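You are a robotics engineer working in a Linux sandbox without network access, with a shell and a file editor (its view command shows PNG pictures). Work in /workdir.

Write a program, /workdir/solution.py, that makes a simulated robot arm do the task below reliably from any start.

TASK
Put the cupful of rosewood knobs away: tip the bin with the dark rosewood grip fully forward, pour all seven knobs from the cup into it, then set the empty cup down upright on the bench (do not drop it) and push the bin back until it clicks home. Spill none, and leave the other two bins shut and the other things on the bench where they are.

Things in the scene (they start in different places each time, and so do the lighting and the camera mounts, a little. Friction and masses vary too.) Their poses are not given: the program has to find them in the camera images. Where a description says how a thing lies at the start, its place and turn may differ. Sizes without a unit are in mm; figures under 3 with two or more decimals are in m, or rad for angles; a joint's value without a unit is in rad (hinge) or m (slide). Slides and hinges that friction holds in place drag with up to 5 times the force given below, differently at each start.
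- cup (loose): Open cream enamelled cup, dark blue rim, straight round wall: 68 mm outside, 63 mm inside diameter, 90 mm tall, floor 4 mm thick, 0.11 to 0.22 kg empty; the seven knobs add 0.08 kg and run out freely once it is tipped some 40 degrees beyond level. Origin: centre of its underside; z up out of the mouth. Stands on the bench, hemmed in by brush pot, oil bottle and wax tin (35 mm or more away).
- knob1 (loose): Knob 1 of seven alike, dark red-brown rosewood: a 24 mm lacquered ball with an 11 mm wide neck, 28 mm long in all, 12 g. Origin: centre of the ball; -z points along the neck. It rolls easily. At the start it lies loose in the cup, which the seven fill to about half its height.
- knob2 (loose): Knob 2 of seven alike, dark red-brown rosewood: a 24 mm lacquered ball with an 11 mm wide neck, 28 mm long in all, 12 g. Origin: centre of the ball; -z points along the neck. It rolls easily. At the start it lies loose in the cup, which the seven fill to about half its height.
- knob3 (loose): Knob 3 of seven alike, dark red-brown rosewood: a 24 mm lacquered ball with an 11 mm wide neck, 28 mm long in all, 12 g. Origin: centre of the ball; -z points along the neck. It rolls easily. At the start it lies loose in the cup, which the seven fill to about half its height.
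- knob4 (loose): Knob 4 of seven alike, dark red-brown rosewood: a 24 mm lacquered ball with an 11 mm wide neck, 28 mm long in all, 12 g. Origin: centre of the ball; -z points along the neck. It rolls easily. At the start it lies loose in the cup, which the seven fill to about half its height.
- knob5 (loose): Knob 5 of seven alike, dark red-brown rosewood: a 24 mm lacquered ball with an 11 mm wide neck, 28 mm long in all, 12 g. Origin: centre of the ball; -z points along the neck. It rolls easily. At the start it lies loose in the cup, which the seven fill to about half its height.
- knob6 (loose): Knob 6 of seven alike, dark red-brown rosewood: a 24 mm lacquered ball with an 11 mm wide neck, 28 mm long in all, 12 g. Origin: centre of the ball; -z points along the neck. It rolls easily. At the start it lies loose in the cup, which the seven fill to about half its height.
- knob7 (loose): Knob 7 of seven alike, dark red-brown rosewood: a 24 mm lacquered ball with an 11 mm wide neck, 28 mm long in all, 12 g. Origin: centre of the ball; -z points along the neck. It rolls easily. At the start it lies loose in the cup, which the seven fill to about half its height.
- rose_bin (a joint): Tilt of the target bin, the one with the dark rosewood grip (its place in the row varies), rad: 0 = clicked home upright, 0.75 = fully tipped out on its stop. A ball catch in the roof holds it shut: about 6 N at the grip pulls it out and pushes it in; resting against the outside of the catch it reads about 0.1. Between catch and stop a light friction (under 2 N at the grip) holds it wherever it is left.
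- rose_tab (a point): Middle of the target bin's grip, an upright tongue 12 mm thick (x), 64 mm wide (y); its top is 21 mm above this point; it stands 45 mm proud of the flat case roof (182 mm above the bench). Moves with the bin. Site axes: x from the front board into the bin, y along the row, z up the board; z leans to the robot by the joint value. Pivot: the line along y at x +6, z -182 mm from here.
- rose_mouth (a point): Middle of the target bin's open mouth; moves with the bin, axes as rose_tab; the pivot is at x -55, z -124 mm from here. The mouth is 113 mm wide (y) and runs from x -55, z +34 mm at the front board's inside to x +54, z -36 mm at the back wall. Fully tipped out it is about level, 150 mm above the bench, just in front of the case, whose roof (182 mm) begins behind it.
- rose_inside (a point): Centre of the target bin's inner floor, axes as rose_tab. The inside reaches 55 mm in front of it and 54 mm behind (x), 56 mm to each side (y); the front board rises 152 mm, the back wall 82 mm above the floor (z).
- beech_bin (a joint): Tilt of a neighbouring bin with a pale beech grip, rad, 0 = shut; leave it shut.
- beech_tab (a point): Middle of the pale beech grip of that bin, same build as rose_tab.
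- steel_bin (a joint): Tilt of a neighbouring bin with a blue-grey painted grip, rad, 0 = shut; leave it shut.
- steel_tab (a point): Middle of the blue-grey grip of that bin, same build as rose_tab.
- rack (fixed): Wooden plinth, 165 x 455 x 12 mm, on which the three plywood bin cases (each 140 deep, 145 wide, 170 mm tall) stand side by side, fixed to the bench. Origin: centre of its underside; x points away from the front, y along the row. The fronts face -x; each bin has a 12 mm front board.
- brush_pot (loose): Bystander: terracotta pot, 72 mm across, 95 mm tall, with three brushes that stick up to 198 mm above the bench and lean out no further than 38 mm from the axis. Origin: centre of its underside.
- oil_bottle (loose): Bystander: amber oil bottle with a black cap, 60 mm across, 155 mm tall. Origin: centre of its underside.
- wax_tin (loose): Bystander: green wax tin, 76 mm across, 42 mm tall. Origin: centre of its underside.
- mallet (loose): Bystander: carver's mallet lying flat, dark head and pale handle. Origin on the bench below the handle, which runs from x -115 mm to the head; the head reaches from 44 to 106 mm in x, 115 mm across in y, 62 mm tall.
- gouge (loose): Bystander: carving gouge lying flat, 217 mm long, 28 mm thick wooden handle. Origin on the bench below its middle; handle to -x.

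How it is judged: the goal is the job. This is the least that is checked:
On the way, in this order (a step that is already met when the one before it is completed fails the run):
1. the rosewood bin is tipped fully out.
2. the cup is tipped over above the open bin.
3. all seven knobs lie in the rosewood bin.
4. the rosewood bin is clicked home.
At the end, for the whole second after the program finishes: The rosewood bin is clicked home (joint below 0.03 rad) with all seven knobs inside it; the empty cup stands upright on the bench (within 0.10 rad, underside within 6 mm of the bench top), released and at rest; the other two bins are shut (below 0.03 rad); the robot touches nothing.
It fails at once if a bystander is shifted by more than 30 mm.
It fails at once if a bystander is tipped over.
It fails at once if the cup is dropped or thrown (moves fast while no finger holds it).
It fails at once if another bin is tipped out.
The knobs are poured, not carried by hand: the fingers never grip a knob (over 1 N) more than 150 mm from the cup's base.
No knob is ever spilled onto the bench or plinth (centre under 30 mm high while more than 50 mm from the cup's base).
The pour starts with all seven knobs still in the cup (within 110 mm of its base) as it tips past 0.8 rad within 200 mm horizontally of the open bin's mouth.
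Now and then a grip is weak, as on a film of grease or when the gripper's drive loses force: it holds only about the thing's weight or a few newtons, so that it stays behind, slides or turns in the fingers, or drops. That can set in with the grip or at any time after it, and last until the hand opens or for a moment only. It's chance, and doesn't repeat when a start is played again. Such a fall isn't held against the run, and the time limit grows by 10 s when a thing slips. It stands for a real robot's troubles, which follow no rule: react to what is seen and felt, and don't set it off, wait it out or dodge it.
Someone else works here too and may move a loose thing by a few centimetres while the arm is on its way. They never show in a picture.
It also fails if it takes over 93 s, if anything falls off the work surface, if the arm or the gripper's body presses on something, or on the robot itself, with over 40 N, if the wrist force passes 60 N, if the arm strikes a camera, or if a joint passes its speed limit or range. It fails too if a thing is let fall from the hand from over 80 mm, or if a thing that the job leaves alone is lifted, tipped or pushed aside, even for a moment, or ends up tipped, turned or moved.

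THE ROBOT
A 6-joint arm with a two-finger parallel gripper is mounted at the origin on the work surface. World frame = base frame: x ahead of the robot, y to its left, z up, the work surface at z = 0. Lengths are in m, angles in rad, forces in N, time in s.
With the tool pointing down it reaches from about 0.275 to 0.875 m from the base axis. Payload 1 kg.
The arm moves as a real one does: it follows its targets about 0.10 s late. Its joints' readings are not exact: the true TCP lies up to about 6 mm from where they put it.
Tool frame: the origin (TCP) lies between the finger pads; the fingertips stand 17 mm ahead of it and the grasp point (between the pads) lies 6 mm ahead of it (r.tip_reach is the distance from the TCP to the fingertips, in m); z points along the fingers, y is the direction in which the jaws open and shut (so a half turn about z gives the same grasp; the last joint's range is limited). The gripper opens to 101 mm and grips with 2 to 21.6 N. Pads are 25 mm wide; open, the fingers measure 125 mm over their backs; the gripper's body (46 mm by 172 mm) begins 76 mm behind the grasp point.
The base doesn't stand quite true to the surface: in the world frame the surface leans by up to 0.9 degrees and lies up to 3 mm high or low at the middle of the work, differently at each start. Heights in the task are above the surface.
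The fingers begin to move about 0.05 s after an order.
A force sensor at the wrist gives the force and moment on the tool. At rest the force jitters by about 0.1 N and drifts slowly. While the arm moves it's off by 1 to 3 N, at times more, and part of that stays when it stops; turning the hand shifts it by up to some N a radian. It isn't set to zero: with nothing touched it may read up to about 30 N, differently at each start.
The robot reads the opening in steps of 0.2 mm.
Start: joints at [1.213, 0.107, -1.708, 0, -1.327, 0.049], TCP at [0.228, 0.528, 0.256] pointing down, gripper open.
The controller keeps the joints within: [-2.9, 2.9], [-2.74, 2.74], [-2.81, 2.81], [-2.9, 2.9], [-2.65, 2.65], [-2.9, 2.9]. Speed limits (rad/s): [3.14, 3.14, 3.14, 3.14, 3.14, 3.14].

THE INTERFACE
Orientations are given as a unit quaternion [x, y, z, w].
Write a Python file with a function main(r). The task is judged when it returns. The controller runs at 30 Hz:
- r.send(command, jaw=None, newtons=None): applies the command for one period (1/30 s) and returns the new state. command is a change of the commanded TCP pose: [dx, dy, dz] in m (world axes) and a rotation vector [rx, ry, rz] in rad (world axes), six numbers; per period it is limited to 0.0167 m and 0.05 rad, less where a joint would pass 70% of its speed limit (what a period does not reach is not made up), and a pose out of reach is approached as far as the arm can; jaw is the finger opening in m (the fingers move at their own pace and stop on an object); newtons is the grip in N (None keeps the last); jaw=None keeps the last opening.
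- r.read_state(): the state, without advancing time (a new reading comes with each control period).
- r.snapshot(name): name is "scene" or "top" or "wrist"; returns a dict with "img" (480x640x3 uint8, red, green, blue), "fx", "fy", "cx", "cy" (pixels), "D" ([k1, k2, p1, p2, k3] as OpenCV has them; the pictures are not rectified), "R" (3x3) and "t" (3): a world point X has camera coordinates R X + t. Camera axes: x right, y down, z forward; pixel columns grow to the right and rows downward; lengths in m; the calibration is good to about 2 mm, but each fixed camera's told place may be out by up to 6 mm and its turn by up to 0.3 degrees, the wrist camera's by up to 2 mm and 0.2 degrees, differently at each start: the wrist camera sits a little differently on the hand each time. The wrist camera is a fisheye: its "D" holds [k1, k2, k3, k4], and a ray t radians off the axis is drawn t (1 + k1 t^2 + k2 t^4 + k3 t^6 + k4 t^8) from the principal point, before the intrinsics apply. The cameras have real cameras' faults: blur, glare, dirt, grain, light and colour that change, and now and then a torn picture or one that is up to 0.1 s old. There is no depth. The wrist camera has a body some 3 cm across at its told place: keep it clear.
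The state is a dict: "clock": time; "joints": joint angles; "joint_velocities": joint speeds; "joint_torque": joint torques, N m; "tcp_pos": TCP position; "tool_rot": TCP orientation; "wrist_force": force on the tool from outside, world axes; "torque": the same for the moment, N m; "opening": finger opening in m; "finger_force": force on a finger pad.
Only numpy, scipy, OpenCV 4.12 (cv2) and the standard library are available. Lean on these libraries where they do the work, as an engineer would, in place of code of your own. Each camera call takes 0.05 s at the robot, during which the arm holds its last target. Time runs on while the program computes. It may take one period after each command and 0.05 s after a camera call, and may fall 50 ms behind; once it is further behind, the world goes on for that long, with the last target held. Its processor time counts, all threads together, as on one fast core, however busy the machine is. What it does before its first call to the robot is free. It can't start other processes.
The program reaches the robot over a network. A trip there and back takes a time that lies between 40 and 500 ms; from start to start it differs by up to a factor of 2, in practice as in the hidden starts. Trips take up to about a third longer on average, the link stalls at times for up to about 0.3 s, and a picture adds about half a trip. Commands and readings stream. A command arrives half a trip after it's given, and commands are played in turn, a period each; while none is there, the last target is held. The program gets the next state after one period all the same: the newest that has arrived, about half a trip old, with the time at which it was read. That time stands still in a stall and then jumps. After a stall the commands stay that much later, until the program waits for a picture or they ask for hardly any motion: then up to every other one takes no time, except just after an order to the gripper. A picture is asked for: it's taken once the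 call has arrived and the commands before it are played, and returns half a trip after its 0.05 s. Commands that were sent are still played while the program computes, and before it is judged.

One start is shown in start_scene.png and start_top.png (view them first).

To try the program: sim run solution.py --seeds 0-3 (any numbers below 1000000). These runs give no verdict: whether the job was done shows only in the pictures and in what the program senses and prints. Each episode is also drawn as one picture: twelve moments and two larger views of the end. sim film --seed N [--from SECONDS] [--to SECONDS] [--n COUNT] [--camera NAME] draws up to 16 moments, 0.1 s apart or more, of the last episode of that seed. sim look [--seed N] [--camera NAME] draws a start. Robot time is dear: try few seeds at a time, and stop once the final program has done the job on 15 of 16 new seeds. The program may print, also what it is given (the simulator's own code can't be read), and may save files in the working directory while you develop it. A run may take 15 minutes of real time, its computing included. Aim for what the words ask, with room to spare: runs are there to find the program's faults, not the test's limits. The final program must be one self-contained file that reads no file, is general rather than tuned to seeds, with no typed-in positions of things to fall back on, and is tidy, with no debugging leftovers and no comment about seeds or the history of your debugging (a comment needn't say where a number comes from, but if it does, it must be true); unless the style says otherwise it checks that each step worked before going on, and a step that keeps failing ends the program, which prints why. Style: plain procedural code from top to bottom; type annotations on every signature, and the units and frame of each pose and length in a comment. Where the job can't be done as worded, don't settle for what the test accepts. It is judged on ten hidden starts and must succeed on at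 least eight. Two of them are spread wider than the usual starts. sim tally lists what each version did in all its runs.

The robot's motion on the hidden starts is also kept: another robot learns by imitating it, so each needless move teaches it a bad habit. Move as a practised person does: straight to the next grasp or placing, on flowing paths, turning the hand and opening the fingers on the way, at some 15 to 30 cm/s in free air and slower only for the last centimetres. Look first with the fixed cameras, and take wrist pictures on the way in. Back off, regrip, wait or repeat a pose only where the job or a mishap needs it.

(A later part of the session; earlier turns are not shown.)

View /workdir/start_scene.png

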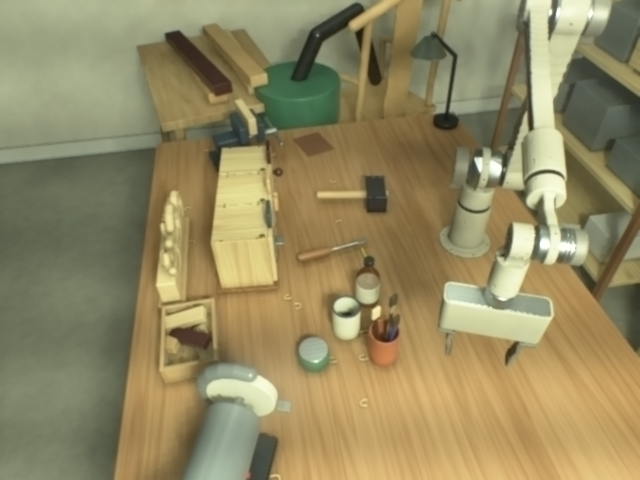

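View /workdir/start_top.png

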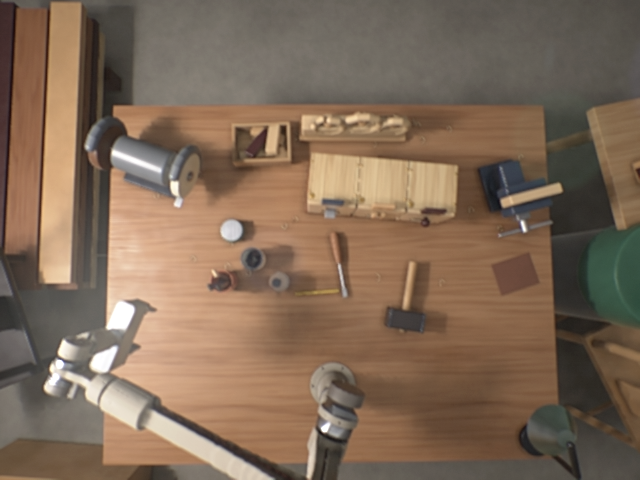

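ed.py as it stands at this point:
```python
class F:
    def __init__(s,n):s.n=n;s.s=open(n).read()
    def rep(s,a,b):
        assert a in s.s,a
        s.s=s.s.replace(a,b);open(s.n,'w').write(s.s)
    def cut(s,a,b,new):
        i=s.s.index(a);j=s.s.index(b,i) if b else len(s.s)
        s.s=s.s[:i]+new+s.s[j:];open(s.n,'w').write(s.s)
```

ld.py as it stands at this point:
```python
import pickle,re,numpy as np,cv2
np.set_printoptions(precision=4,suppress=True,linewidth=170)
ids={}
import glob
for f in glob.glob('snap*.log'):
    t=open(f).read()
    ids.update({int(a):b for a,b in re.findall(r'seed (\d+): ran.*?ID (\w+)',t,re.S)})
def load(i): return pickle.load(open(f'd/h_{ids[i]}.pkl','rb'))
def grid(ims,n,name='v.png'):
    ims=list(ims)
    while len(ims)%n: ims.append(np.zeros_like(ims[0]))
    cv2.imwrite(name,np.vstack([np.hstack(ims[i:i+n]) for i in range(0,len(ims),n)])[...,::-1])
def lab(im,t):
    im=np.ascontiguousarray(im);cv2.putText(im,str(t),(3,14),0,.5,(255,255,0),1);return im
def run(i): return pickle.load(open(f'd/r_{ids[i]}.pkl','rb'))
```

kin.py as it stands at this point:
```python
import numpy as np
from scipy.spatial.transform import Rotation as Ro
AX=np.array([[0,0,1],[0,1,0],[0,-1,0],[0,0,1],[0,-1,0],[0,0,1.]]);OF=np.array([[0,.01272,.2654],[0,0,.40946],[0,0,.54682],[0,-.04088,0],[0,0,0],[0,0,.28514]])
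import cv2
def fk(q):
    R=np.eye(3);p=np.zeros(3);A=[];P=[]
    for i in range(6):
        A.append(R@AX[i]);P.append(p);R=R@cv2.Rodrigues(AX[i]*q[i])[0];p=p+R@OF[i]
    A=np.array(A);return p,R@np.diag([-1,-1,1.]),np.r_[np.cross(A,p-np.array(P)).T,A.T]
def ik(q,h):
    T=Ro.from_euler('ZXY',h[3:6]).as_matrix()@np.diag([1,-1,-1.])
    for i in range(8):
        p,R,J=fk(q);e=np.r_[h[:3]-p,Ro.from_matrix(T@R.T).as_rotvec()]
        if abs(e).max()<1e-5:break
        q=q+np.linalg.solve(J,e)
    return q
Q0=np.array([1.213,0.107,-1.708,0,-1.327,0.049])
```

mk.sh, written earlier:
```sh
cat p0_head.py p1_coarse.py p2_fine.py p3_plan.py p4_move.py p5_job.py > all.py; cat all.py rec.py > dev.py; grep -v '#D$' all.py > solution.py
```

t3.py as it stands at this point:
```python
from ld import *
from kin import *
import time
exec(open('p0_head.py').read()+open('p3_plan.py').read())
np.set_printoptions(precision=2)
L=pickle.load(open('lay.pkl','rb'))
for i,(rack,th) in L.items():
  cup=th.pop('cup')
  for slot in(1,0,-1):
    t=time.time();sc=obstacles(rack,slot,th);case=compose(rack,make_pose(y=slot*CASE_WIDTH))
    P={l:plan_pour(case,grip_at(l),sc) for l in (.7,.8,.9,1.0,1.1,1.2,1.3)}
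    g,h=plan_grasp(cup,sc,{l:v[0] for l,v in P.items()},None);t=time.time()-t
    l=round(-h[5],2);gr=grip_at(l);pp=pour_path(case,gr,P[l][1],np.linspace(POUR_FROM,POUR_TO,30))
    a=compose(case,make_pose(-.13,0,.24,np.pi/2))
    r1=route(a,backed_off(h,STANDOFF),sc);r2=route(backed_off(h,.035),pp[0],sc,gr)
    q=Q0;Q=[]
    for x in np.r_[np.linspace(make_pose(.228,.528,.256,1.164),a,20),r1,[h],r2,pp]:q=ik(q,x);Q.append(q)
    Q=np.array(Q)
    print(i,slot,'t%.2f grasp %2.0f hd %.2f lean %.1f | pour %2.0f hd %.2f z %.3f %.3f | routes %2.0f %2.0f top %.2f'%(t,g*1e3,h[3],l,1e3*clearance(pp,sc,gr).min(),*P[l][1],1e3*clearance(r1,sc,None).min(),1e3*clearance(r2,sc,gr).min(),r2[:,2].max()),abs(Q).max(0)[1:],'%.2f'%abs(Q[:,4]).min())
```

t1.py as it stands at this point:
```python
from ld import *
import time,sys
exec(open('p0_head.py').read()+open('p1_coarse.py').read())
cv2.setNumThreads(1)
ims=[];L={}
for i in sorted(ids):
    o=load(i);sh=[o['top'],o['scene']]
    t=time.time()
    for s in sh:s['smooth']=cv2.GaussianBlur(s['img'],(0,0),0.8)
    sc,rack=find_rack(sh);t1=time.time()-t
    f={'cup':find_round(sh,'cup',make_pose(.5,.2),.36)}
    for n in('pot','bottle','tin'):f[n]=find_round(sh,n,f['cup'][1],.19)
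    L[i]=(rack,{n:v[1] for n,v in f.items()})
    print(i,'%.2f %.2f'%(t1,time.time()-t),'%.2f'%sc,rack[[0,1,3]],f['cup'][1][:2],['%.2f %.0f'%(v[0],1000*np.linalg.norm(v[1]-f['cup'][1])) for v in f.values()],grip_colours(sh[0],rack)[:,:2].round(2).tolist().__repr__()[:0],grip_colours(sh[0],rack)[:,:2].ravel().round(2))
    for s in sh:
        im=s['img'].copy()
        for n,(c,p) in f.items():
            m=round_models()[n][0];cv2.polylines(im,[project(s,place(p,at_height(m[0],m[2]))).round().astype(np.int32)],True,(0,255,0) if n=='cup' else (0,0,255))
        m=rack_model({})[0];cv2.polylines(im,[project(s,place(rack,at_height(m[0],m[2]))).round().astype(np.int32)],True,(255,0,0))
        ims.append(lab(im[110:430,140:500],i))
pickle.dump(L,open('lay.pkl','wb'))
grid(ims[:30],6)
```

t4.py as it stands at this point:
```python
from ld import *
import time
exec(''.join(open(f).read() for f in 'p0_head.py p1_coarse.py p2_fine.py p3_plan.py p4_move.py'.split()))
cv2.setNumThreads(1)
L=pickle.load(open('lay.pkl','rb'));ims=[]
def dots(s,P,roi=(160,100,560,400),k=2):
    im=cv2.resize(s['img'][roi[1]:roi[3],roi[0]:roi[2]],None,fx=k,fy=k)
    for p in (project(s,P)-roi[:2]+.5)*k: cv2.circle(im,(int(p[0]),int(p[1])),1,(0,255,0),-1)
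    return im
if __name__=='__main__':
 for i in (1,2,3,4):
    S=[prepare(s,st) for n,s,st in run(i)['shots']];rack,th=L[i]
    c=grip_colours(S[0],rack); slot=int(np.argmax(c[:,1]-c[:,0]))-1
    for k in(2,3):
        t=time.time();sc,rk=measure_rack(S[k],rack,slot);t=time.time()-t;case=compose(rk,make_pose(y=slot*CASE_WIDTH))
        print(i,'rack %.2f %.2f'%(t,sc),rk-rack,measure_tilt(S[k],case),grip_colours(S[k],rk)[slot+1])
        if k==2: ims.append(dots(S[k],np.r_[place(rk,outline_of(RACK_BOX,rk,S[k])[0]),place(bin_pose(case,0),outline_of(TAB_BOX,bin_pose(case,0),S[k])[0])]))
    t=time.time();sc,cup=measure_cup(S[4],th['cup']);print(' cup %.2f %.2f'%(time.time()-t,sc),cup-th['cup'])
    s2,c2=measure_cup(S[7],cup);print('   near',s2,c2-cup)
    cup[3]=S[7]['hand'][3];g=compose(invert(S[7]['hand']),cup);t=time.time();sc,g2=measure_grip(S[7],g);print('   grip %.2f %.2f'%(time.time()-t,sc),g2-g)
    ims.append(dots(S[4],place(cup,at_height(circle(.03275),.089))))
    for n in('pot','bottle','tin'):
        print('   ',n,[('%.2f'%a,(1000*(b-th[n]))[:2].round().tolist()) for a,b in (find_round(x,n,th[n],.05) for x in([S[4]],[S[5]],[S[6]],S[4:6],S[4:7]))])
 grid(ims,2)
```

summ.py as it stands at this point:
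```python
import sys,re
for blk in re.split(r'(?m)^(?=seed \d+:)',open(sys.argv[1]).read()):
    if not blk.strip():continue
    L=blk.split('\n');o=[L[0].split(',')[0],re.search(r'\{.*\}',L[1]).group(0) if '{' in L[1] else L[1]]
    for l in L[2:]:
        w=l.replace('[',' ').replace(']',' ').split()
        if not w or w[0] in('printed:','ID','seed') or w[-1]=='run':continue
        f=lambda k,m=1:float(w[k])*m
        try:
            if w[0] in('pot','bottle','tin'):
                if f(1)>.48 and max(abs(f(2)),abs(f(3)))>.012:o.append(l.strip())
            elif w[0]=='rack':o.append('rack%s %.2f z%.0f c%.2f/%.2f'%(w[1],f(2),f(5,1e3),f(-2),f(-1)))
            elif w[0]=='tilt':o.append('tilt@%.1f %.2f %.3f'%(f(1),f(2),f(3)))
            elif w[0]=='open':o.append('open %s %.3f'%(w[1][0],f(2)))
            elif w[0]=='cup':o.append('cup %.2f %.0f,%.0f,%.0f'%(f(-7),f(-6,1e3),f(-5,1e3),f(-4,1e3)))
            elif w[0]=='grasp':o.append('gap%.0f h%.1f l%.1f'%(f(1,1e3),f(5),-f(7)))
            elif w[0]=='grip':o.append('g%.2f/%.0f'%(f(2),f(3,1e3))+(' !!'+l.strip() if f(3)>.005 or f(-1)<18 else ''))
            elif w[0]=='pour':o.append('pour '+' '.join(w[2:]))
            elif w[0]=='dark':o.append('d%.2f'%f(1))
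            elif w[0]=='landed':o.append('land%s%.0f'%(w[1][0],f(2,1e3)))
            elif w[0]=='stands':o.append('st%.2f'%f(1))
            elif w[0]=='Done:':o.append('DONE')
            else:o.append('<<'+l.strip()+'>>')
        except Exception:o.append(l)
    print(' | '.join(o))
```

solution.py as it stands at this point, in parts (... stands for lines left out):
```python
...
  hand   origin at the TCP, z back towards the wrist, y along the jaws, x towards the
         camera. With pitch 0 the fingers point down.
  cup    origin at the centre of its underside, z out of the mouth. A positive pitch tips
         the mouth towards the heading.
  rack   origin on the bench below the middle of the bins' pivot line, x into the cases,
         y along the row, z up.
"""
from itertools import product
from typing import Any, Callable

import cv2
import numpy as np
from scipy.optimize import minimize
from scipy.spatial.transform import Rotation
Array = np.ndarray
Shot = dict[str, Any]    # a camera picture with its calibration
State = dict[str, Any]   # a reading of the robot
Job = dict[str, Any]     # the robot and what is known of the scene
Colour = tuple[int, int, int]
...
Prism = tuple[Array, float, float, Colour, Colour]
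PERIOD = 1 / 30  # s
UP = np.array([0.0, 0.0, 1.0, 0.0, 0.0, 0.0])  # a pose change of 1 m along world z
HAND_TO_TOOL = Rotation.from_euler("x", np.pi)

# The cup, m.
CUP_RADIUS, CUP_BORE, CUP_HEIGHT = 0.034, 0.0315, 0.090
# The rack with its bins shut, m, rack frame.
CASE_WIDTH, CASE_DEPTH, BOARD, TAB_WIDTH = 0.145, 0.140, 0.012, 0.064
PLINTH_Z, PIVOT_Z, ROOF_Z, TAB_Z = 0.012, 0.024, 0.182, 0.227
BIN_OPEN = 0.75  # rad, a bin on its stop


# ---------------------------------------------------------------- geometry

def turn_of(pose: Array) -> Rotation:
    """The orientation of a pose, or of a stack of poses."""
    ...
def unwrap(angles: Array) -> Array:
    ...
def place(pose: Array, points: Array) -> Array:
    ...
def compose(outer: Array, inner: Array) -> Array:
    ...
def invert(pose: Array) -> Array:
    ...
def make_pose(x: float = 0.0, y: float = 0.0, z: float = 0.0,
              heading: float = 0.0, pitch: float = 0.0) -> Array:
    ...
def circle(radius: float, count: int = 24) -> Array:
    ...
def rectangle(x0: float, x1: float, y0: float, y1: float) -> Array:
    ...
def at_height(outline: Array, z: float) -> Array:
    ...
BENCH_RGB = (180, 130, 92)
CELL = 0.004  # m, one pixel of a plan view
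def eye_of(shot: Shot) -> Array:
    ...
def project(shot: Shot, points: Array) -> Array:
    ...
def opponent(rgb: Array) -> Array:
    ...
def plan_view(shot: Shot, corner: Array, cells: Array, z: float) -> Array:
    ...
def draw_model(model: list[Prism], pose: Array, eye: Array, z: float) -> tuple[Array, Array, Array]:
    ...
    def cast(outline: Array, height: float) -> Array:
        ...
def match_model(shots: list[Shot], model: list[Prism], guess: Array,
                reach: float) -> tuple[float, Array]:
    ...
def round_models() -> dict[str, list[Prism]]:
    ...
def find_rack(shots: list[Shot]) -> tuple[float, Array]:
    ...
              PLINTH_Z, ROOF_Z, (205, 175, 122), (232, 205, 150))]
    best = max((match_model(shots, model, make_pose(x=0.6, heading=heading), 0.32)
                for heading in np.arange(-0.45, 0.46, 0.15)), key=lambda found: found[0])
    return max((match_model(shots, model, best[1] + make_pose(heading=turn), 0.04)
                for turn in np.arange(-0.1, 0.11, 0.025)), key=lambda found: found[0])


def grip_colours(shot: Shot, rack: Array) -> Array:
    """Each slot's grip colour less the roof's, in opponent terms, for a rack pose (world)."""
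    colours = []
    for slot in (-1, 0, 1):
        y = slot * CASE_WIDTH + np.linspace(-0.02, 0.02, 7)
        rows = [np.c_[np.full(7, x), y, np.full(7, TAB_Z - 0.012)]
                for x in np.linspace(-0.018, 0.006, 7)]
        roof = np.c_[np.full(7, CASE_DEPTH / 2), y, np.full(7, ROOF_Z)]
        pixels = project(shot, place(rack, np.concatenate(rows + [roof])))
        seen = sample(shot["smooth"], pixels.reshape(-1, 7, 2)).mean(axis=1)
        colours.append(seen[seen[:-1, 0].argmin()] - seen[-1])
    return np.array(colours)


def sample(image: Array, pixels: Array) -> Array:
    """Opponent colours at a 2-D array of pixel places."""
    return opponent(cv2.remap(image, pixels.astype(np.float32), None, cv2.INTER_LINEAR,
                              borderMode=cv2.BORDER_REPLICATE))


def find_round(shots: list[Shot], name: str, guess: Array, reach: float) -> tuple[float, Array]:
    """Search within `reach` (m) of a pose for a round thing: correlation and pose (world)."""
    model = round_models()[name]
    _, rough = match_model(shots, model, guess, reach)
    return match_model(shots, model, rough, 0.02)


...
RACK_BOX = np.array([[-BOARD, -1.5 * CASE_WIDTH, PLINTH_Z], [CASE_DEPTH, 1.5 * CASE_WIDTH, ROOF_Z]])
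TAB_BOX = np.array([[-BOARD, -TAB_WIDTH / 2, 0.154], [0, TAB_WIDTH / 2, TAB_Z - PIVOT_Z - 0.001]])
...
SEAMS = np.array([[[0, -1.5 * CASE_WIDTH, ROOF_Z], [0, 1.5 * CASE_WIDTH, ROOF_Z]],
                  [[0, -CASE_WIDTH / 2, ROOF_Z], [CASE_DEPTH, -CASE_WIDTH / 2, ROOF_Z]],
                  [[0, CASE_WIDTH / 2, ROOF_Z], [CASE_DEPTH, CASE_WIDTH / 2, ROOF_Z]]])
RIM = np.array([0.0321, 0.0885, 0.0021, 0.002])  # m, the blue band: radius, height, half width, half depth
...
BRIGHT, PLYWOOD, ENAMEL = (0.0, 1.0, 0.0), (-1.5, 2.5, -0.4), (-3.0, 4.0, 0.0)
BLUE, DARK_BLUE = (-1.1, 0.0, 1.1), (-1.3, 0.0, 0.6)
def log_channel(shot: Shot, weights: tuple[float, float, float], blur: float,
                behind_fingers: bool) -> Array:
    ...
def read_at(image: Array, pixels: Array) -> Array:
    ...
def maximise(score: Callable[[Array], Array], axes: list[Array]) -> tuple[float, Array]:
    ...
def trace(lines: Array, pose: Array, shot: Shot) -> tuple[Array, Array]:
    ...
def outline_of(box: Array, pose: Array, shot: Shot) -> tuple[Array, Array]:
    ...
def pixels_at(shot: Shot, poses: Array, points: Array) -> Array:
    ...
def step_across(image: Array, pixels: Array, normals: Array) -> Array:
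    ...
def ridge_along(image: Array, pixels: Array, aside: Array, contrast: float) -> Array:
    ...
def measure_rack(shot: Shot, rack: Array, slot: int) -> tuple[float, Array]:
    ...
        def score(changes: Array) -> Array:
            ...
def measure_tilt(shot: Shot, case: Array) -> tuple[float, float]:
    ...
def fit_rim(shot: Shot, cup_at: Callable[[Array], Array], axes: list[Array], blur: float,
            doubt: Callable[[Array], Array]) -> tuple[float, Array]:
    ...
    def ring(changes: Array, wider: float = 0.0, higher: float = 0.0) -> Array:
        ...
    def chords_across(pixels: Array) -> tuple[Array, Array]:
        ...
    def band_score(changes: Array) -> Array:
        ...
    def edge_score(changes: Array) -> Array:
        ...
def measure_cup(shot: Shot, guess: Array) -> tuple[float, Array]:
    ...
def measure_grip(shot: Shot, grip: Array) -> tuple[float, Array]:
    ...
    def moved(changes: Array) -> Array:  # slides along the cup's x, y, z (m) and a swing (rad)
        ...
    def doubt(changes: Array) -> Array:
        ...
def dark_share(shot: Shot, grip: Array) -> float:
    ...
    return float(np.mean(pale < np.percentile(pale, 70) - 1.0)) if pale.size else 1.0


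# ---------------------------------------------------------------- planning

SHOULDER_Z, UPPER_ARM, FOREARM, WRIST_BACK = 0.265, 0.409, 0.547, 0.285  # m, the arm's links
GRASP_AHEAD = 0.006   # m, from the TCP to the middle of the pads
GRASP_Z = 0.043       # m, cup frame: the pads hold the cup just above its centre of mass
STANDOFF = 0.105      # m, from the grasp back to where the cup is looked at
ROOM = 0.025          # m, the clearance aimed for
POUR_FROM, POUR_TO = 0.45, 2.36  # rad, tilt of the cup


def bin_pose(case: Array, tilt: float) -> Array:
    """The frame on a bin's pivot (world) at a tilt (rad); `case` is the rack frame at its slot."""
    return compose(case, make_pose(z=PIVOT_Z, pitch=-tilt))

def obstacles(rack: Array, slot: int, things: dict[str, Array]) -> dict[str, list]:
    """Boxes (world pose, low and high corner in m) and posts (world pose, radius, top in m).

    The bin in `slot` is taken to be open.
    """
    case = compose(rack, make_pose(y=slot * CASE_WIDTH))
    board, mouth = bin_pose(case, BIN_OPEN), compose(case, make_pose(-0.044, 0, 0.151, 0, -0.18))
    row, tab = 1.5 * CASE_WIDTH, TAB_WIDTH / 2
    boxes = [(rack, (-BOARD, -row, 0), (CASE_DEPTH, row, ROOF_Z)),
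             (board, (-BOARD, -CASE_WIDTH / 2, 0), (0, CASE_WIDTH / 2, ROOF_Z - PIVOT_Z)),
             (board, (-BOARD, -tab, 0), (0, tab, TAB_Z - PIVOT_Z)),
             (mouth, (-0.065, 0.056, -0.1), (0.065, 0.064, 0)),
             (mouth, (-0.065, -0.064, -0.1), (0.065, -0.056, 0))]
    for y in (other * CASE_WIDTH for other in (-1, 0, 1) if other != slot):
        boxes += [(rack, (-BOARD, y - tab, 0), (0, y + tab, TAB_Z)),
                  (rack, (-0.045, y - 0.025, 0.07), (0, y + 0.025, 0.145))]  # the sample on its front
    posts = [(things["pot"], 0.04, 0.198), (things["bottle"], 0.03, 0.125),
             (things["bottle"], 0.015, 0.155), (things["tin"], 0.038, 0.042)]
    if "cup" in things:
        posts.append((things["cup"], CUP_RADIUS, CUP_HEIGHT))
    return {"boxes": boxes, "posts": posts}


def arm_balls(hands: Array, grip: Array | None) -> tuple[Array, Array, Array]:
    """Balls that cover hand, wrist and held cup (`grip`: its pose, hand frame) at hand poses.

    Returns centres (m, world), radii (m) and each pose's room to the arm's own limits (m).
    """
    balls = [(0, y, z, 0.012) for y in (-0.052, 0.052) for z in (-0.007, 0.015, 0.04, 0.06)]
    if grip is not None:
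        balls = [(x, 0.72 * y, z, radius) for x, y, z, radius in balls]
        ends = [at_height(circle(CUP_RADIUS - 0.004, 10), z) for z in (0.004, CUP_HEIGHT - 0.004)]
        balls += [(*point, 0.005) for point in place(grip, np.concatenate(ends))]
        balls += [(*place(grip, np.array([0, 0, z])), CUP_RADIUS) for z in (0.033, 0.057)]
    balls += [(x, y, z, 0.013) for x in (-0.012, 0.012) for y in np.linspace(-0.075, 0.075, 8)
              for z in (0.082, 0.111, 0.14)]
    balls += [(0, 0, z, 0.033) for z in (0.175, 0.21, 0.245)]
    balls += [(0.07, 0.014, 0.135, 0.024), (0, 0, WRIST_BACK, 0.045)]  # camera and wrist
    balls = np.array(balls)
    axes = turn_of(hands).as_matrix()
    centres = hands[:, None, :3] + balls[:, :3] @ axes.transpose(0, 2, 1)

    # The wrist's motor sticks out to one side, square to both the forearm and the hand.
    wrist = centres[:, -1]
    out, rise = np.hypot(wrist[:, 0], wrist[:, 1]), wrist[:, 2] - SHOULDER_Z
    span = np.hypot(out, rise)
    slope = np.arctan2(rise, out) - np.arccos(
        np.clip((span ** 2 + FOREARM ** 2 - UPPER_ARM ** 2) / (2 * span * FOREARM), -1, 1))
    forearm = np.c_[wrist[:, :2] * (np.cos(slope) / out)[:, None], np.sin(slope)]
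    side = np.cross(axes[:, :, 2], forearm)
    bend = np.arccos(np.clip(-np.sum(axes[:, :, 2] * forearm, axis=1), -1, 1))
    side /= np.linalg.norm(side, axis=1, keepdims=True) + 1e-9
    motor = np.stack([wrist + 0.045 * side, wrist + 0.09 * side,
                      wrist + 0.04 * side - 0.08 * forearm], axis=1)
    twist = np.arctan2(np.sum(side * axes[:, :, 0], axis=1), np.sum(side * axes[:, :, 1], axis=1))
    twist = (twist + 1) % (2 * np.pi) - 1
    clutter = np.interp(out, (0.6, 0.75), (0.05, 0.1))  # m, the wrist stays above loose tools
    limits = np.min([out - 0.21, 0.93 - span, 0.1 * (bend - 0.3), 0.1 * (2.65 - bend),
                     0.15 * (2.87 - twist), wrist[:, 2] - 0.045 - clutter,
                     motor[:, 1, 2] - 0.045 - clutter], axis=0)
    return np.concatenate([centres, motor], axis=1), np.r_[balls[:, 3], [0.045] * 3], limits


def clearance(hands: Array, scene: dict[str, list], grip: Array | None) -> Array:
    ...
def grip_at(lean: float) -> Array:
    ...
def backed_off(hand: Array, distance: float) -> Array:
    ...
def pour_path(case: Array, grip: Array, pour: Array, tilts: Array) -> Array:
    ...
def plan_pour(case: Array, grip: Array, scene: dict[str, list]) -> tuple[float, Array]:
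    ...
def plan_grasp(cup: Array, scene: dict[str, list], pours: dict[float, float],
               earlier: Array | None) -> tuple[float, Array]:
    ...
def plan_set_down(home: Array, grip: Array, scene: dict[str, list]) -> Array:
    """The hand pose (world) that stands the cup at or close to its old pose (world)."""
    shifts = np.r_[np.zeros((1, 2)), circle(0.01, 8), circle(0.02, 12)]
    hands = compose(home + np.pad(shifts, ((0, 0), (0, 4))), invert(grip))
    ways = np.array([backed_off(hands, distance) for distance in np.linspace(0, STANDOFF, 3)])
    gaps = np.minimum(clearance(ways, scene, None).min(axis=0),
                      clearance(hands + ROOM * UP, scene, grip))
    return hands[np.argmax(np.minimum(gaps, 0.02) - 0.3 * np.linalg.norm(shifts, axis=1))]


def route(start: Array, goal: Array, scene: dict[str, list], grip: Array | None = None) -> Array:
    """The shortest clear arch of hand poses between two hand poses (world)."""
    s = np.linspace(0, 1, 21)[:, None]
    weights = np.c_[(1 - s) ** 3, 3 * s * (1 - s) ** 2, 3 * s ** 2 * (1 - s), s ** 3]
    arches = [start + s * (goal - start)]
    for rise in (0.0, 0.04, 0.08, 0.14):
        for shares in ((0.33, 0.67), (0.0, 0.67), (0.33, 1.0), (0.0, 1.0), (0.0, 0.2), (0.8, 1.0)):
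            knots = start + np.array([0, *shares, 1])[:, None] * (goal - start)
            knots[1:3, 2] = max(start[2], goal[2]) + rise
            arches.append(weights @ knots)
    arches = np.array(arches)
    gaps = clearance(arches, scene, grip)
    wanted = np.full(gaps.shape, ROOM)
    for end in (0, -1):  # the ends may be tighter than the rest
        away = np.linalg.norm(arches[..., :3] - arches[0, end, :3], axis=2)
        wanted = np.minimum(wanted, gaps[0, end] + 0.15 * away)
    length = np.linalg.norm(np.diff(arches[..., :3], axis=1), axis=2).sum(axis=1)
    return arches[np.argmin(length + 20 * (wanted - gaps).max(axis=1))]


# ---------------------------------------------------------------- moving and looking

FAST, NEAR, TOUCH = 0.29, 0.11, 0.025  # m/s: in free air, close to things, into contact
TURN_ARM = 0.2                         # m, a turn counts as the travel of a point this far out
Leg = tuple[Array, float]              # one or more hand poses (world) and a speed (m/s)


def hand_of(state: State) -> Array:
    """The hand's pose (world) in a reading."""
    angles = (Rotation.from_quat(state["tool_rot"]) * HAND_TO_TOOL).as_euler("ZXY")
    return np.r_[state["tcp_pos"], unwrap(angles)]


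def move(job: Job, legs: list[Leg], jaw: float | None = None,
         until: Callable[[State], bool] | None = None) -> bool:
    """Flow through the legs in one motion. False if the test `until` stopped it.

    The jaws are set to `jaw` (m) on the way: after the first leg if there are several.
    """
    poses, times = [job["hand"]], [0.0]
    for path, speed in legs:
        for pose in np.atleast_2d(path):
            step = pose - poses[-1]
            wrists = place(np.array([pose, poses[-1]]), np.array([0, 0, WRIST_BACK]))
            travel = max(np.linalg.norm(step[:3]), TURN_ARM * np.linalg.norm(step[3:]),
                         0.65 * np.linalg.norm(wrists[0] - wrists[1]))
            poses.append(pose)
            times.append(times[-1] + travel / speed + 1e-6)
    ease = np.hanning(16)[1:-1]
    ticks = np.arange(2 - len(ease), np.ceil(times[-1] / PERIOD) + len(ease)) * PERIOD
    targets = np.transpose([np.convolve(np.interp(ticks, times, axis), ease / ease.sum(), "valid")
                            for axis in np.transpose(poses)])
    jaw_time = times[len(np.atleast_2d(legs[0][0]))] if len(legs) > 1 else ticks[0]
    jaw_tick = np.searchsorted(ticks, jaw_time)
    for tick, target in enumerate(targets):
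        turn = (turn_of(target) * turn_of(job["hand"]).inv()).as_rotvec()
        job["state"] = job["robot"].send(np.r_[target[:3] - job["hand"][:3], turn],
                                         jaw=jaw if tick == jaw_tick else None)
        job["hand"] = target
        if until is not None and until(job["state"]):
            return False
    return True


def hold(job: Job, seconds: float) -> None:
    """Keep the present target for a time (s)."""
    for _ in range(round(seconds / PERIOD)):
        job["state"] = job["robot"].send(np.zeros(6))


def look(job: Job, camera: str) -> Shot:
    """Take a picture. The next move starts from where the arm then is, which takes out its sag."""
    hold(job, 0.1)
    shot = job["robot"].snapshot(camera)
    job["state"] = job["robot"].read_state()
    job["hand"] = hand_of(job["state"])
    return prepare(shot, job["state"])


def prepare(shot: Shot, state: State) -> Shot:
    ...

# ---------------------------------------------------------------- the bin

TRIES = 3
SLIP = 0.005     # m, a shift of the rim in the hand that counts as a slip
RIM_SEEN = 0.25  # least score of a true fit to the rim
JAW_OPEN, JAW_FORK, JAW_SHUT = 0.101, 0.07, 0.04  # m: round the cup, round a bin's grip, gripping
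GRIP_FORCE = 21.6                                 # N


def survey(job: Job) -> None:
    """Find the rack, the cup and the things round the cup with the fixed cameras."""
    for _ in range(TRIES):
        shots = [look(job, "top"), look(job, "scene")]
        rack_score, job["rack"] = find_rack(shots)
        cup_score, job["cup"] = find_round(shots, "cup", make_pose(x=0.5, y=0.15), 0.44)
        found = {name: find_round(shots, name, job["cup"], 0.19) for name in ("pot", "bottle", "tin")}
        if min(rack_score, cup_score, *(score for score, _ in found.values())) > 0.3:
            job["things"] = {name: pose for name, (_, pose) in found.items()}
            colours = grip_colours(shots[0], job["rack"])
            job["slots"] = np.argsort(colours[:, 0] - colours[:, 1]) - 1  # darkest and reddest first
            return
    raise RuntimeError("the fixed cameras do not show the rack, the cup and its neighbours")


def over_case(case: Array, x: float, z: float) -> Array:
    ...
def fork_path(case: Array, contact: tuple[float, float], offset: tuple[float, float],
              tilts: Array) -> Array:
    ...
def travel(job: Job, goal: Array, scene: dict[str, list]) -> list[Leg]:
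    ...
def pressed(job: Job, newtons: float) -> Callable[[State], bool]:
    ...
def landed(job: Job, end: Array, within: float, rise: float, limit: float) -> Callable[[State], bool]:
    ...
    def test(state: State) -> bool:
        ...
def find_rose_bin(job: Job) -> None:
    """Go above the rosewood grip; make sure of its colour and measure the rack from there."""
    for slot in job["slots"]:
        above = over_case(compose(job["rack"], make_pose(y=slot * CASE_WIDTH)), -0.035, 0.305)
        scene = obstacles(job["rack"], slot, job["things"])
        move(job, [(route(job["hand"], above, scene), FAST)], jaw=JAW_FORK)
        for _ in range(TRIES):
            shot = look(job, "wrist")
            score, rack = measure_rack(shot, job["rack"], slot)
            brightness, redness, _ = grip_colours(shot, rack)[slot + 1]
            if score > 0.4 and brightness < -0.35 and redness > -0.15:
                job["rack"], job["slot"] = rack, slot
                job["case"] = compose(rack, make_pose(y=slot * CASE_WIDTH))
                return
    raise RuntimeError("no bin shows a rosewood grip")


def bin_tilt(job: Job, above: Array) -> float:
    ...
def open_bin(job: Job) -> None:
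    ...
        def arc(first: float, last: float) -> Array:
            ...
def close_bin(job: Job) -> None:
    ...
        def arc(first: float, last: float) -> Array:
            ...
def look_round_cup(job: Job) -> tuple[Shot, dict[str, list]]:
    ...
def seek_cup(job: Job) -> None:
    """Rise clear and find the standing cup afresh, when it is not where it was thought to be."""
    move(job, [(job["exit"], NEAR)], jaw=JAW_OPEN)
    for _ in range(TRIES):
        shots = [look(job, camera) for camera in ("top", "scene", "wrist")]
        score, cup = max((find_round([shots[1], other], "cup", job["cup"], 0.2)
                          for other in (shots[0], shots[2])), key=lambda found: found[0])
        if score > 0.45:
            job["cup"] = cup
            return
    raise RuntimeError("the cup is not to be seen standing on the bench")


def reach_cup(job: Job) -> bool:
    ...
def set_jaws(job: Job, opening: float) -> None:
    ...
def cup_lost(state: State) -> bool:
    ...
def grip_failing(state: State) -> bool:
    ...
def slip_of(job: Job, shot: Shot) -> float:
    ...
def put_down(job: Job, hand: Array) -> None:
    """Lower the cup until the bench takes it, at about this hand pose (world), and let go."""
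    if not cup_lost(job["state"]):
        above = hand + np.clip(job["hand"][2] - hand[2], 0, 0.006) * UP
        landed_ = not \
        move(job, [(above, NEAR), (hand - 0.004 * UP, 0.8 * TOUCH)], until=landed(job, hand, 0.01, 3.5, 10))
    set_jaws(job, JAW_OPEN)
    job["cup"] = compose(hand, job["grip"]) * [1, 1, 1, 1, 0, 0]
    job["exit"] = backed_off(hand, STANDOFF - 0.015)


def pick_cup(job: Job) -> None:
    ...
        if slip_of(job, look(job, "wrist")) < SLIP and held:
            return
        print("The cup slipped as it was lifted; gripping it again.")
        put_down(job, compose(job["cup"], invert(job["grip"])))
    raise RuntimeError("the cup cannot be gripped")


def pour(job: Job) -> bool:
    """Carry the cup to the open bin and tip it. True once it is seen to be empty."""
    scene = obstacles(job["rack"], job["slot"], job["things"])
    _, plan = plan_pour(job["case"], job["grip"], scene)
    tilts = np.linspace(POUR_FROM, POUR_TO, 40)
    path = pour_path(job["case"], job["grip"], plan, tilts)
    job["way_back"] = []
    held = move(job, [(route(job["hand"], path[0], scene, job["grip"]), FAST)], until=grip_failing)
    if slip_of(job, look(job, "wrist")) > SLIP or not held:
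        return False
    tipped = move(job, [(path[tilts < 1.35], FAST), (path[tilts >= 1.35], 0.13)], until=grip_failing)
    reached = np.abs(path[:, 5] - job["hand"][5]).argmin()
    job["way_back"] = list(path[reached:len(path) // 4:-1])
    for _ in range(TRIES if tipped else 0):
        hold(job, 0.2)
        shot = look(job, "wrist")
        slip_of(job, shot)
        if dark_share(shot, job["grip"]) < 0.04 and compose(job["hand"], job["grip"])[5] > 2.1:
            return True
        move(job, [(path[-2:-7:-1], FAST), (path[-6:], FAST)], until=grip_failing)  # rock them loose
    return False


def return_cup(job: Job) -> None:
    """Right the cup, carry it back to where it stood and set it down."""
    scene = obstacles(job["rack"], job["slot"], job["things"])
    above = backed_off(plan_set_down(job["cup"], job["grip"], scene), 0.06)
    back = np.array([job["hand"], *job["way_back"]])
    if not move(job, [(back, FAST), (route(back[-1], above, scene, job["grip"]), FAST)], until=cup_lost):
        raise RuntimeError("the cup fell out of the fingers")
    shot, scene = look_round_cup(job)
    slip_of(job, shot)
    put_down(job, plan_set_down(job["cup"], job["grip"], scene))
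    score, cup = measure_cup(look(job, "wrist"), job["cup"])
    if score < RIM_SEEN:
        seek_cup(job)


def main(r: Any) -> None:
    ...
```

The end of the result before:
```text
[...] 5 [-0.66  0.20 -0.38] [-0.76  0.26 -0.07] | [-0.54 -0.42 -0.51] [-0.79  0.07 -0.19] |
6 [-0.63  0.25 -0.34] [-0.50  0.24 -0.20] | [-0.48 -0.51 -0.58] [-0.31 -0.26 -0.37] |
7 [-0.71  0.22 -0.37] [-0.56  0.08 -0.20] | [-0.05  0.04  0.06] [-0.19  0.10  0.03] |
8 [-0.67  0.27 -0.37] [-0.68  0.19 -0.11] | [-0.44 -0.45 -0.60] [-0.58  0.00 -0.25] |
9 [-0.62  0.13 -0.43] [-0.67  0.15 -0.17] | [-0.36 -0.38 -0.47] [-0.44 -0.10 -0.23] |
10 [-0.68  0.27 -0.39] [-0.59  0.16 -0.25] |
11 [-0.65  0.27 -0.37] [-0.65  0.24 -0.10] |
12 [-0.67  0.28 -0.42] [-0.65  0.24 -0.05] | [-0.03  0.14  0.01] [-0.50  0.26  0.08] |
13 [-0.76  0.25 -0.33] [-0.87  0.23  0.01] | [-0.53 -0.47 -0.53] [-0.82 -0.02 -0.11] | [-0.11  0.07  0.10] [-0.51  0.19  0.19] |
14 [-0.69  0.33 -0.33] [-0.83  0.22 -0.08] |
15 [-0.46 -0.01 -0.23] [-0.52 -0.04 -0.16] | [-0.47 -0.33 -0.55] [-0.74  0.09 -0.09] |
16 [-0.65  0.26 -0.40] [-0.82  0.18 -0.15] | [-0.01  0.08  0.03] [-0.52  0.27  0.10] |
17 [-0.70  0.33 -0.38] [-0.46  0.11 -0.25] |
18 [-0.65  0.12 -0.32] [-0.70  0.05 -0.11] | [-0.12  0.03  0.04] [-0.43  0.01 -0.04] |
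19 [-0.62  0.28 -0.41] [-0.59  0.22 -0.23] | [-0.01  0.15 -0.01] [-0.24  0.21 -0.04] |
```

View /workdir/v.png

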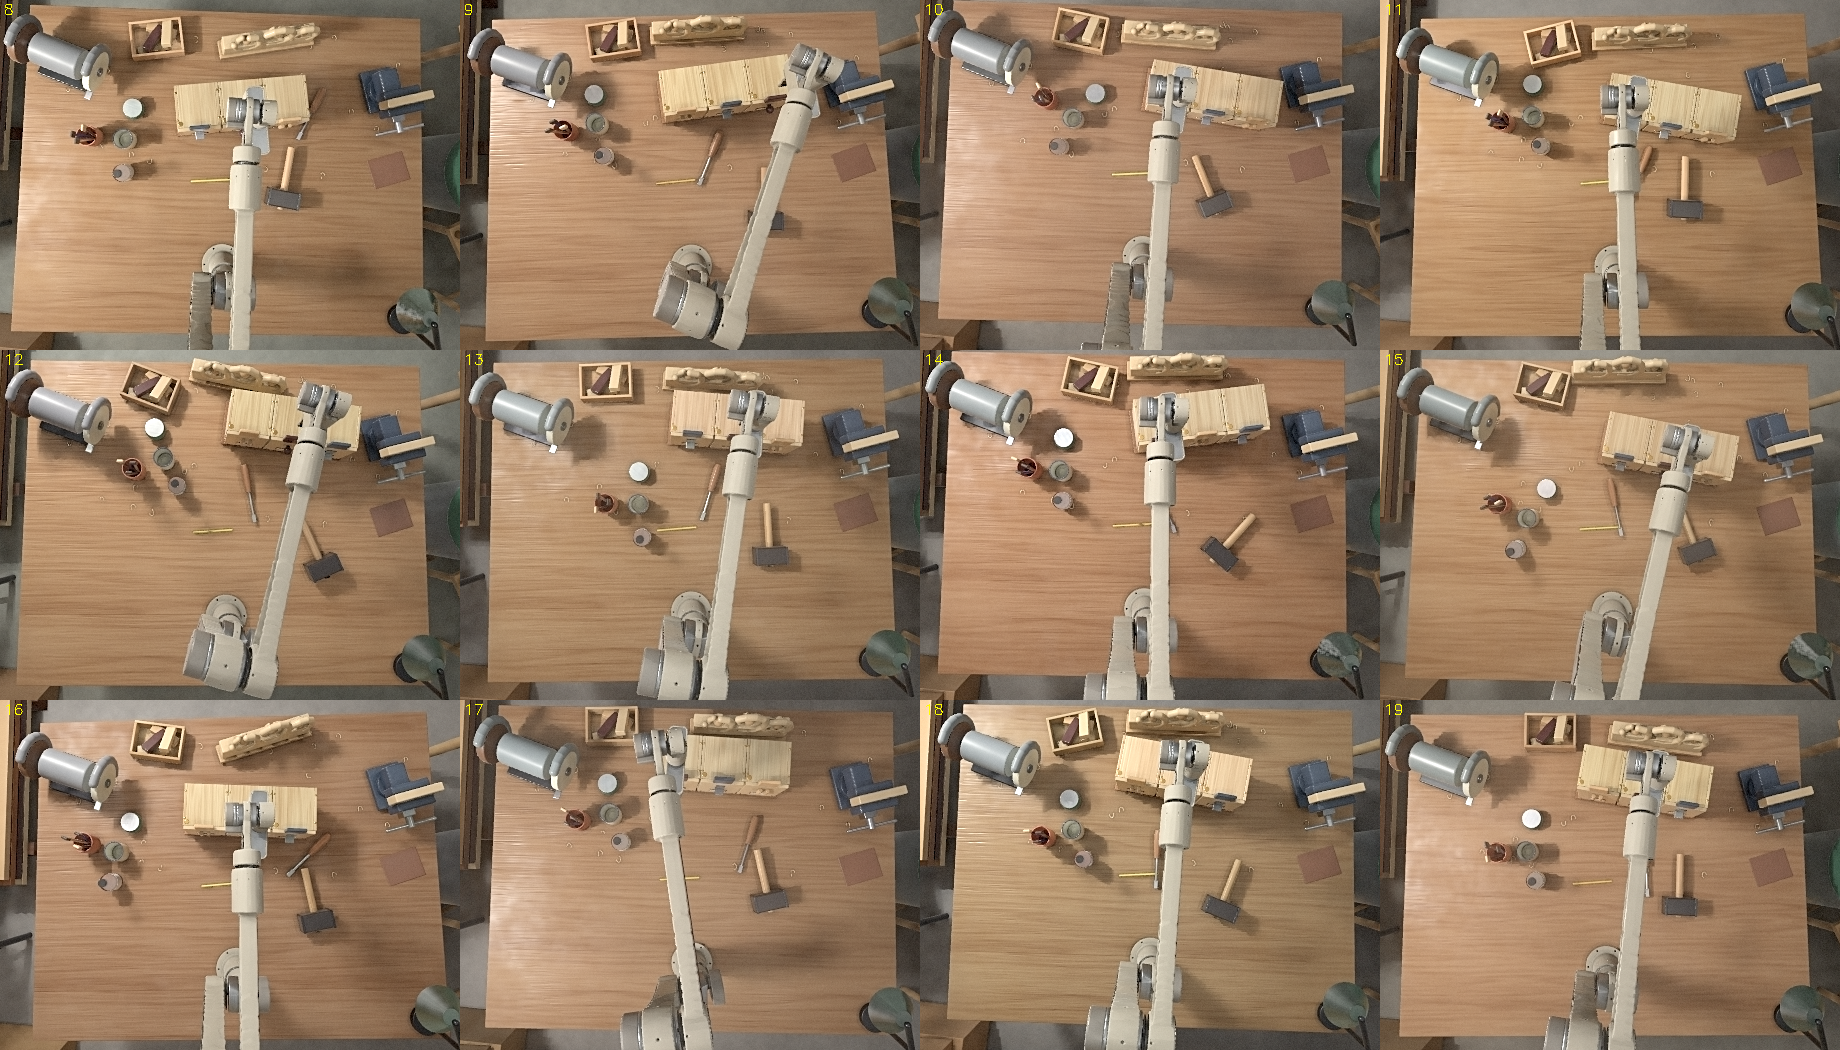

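```bash
cd /workdir; python3 - <<'E'
from ed import F
F('p0_head.py').rep("import product","import permutations, product")
f=F('p1_coarse.py')
f.cut("def grip_colours(","def find_round",'''def grip_colour(shot: Shot, rack: Array, slot: int, strips: list[tuple[float, float]]) -> Array:
    """The darkest of some strips (x, z in m, rack frame) along a grip, less the roof's colour."""
    ys = slot * CASE_WIDTH + np.linspace(-0.02, 0.02, 7)
    points = np.array([(x, y, z) for x, z in strips + [(0.6 * CASE_DEPTH, ROOF_Z)] for y in ys])
    pixels = project(shot, place(rack, points)).reshape(-1, len(ys), 2).astype(np.float32)
    seen = np.median(opponent(cv2.remap(shot["smooth"], pixels, None, cv2.INTER_LINEAR)), axis=1)
    return seen[seen[:-1, 0].argmin()] - seen[-1]


def rank_slots(shots: list[Shot], rack: Array) -> list[int]:
    """The slots of the rack (world pose), the likeliest for the rosewood grip first."""
    strips = [(x, TAB_Z - 0.012) for x in np.linspace(-0.018, 0.006, 7)]
    seen = {slot: np.mean([grip_colour(shot, rack, slot, strips) for shot in shots], axis=0)
            for slot in SLOTS}
    rose_steel_beech = np.array([[-0.77, 0.37, -0.12], [-0.6, -0.07, -0.35], [-0.33, 0.24, 0.1]])
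    orders = sorted(permutations(SLOTS),
                    key=lambda order: np.sum(([seen[slot] for slot in order] - rose_steel_beech) ** 2))
    return list(dict.fromkeys(order[0] for order in orders))


''')
F('p0_head.py').rep("BIN_OPEN = 0.75  #","SLOTS = (-1, 0, 1)  # the bins' places along y, in case widths\nBIN_OPEN = 0.75     #")
f=F('p3_plan.py')
f.rep("for other in (-1, 0, 1)","for other in SLOTS")
f.rep("0.45, 2.36","0.45, 2.42");f.rep("GRASP_Z = 0.043","GRASP_Z = 0.042")
f.cut("\n    # The wrist's motor","    clutter =",'''
    wrist, forearm, side, bend, twist = wrist_of(hands)
    motor = np.stack([wrist + 0.045 * side, wrist + 0.09 * side,
                      wrist + 0.04 * side - 0.08 * forearm], axis=1)
    out = np.hypot(wrist[:, 0], wrist[:, 1])
''')
f.rep("0.93 - span,","0.9 - out,")
f.rep("def arm_balls(",'''def wrist_of(hands: Array) -> tuple[Array, Array, Array, Array, Array]:
    """Roughly how the wrist lies for a stack of hand poses (world).

    Returns its centre (m, world), the forearm's direction, the direction in which the wrist's
    motor sticks out sideways, and the angles (rad) of the last two joints.
    """
    across, jaws, back = turn_of(hands).as_matrix().transpose(2, 0, 1)
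    wrist = hands[:, :3] + WRIST_BACK * back
    out, rise = np.hypot(wrist[:, 0], wrist[:, 1]), wrist[:, 2] - SHOULDER_Z
    span = np.hypot(out, rise)
    slope = np.arctan2(rise, out) - np.arccos(
        np.clip((span ** 2 + FOREARM ** 2 - UPPER_ARM ** 2) / (2 * span * FOREARM), -1, 1))
    forearm = np.c_[wrist[:, :2] * (np.cos(slope) / out)[:, None], np.sin(slope)]
    side = np.cross(back, forearm)
    side /= np.linalg.norm(side, axis=1, keepdims=True) + 1e-9
    bend = np.arccos(np.clip(-np.sum(back * forearm, axis=1), -1, 1))
    twist = np.arctan2(np.sum(side * across, axis=1), np.sum(side * jaws, axis=1))
    return wrist, forearm, side, bend, (twist + 1) % (2 * np.pi) - 1


def arm_balls(''')
f.cut("    shifts = np.r_[np.zeros","def route(",'''    shifts = np.array([make_pose(x, y, heading=turn) for turn in np.arange(-3, 4) * 0.25
                       for x, y in np.r_[np.zeros((1, 2)), circle(0.01, 6), circle(0.02, 8)]])
    hands = compose(home + shifts, invert(grip))
    ways = np.array([backed_off(hands, distance) for distance in np.linspace(0, STANDOFF, 3)])
    gaps = np.minimum(clearance(ways, scene, None).min(axis=0),
                      clearance(hands + ROOM * UP, scene, grip))
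    merit = (np.minimum(gaps, 0.02) - 0.3 * np.linalg.norm(shifts[:, :2], axis=1)
             - 0.025 * np.abs(shifts[:, 3]))
    return hands[merit.argmax()]


''')
f=F('p4_move.py')
f.cut("def move(","def hold(",'''def move(job: Job, legs: list[Leg], jaw: float | None = None,
         until: Callable[[State], bool] | None = None, braking: int = 0) -> bool:
    """Flow through the legs in one motion. False if the test `until` stopped it.

    Such a stop is spread over `braking` periods. The jaws are set to `jaw` (m) on the way:
    after the first leg if there are several.
    """
    paths = [np.atleast_2d(path) for path, _ in legs]
    poses = np.vstack([job["hand"], *paths])
    speeds = np.repeat([speed for _, speed in legs], [len(path) for path in paths])
    wrist, _, side, bend, twist = wrist_of(poses)
    measures = [poses[:, :3], 0.65 * wrist, TURN_ARM * poses[:, 3:],
                JOINT_ARM * side, JOINT_ARM * bend[:, None], JOINT_ARM * twist[:, None]]
    lengths = np.max([np.linalg.norm(np.diff(measure, axis=0), axis=1) for measure in measures], axis=0)
    times = np.r_[0, np.cumsum(lengths / speeds + 1e-6)]

    ease = np.hanning(16)[1:-1]  # rounds the corners, the start and the stop
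    ticks = np.arange(2 - len(ease), np.ceil(times[-1] / PERIOD) + len(ease)) * PERIOD
    targets = np.transpose([np.convolve(np.interp(ticks, times, axis), ease / ease.sum(), "valid")
                            for axis in poses.T])
    jaw_tick = np.searchsorted(ticks, times[len(paths[0])]) if len(legs) > 1 else 0
    for tick, target in enumerate(targets):
        step = target - job["hand"]
        command(job, target, jaw if tick == jaw_tick else None)
        if until is not None and until(job["state"]):
            for share in np.linspace(1, 0, braking + 2)[1:-1]:
                command(job, job["hand"] + share * step, None)
            return False
    return True


def command(job: Job, target: Array, jaw: float | None) -> None:
    """Send the hand to a nearby pose (world), and the jaws to an opening (m), for one period."""
    turn = (turn_of(target) * turn_of(job["hand"]).inv()).as_rotvec()
    job["state"] = job["robot"].send(np.r_[target[:3] - job["hand"][:3], turn], jaw=jaw)
    job["hand"] = target


''')
f.cut("TURN_ARM = ","Leg =","TURN_ARM, JOINT_ARM = 0.2, 0.17        # m of travel that a radian of hand or joint counts as\n")
f.rep("    hold(job, 0.1)\n",'    hold(job, 0.1 if camera == "wrist" else 0.0)  # the hand follows its target this late\n')
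f=F('p5_job.py')
f.cut("            colours = grip_colours","            return\n",'            job["slots"] = rank_slots(shots, job["rack"])\n')
f.rep("grip_colours(shot, rack)[slot + 1]","grip_colour(shot, rack, slot, [(-BOARD / 2, TAB_Z)])")
f.rep("score > 0.4 and brightness < -0.35 and redness > -0.15","score > 0.35 and brightness < -0.27 and redness > -0.2")
f.cut("        landed_ = not","    set_jaws(job, JAW_OPEN)",'''        move(job, [(above, NEAR), (hand - 0.007 * UP, 0.8 * TOUCH)], until=landed(job, hand, 0.007, 3, 10))
        print("landed", True, job["hand"][2] - hand[2])  #D
''')
f.rep('''            if not''' if False else '''def pour(job''','''def carry(job: Job, legs: list[Leg]) -> bool:
    """Move with the cup in the hand; ease to a stop and return False if the grip is felt to fail."""
    return move(job, legs, until=grip_failing, braking=4)


def pour(job''')
f.cut("    held = move(job, [(route(job[\"hand\"], path[0]","    reached =",'''    for _ in range(TRIES):
        arrived = carry(job, [(route(job["hand"], path[0], scene, job["grip"]), FAST)])
        if slip_of(job, look(job, "wrist")) > SLIP or grip_failing(job["state"]):
            return False
        if arrived:
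            break
    else:
        return False
    tipped = carry(job, [(path[tilts < 1.35], FAST), (path[tilts >= 1.35], POURING)])
''')
f.rep("move(job, [(path[-2:-7:-1], FAST), (path[-6:], FAST)], until=grip_failing)","carry(job, [(path[-2:-7:-1], FAST), (path[-6:], FAST)])")
f.rep("GRIP_FORCE = 21.6 ","POURING = 0.13                                    # m/s, while the knobs run out\nGRIP_FORCE = 21.6 ")
f.cut("    above = backed_off(plan_set_down","def main(",'''    down = plan_set_down(job["cup"], job["grip"], scene)
    job["cup"][3] = compose(down, job["grip"])[3]
    back = np.array([job["hand"], *job["way_back"]])
    way = route(back[-1], backed_off(down, 0.06), scene, job["grip"])
    if not move(job, [(back, FAST), (way, FAST)], until=cup_lost, braking=4):
        print("The cup fell out of the fingers.")
        job["exit"] = job["hand"] + 0.04 * UP
        seek_cup(job)
        return
    shot, scene = look_round_cup(job)
    slip_of(job, shot)
    print("dark", dark_share(shot, job["grip"]))  #D
    put_down(job, plan_set_down(job["cup"], job["grip"], scene))
    score, cup = measure_cup(look(job, "wrist"), job["cup"])
    print("stands", score, (cup - job["cup"]).round(4))  #D
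    if score > RIM_SEEN:
        job["cup"] = cup
    else:
        seek_cup(job)


''')
f.rep('''"cup", job["cup"], 0.2)''','''"cup", job["cup"], 0.3)''')
E
cat > mc.py <<'E'
from ld import *
from kin import *
exec(open('solution.py').read())
np.set_printoptions(precision=2)
L=pickle.load(open('lay.pkl','rb'));rng=np.random.default_rng(0)
class R:
    tip_reach=.017
    def send(s,c,jaw=None,newtons=None): H.append(job['hand']);return {}
n=0;G=[]
while n<150:
    _,th=L[rng.integers(24)];c0=th['cup'];a=rng.uniform(-.25,.25)
    cup=make_pose(rng.uniform(.32,.6),rng.uniform(.14,.45));rack=make_pose(rng.uniform(.45,.68),rng.uniform(-.25,.03),0,rng.uniform(-.32,.32))
    th={k:compose(cup+make_pose(heading=a),v-c0) for k,v in th.items() if k!='cup'}
    P=place(invert(rack),np.array([p[:3] for p in [cup,*th.values()]]))
    if np.hypot((abs(P[:,0]-.02)-.13).clip(0),(abs(P[:,1])-.228).clip(0)).min()<.075:continue
    n+=1;slot=rng.integers(-1,2);sc=obstacles(rack,slot,th);case=compose(rack,make_pose(y=slot*CASE_WIDTH))
    Pp={l:plan_pour(case,grip_at(l),sc) for l in (.7,.8,.9,1.0,1.1,1.2)}
    g,h=plan_grasp(cup,sc,{l:v[0] for l,v in Pp.items()},None);l=round(-h[5],2);gr=grip_at(l);pp=pour_path(case,gr,Pp[l][1],np.linspace(POUR_FROM,POUR_TO,40))
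    H=[];job={'robot':R(),'hand':make_pose(.228,.528,.256,1.164)};cl=[]
    def mv(legs,grip,chk=True):
        k=len(H);move(job,legs)
        if chk:cl.append(1e3*clearance(np.array(H[k:]),sc,grip).min())
    mv([(route(job['hand'],over_case(case,-.035,.305),sc),FAST)],None);mv([(over_case(case,-.16,.225),NEAR)],None,False)
    mv([(route(job['hand'],backed_off(h,STANDOFF),sc),FAST)],None);mv([(h,NEAR)],None);mv([(backed_off(h,.03),NEAR)],gr,False)
    mv([(route(job['hand'],pp[0],sc,gr),FAST)],gr);mv([(pp,FAST)],gr);mv([(pp[:10:-1],FAST),(route(pp[11],backed_off(h,.06),sc,gr),FAST)],gr)
    q=Q0;Q=[]
    for x in H[::2]:q=ik(q,x);Q.append(q)
    Q=np.array(Q);room=(np.array([2.9,2.74,2.81,2.9,2.65,2.9])-abs(Q).max(0));sp=abs(np.diff(Q,axis=0)).max()*15/3.14;G.append(min(cl))
    if min(cl)<7 or room.min()<.05 or sp>.65:print(rack[[0,1,3]],slot,cup[:2],'h%.1f l%.1f'%(h[3],l),Pp[l][1],np.round(cl),'j%d %.2f sp %.2f'%(room.argmin()+1,room.min(),sp))
print(np.percentile(G,[5,25,50]))
E
sh mk.sh; OMP_NUM_THREADS=1 python3 mc.py
```

```text
[ 0.48 -0.06  0.16] 1 [0.51 0.27] h3.1 l1.0 [1.45 0.18 0.2 ] [103.  20.   7.   4.  17.   7.] j6 0.15 sp 0.49
[ 0.61 -0.14 -0.  ] 0 [0.54 0.18] h3.1 l1.2 [1.45 0.18 0.2 ] [103.  -2.  -2.  -3.  17.  -3.] j6 0.06 sp 0.45
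[15.94 17.06 17.16]
```

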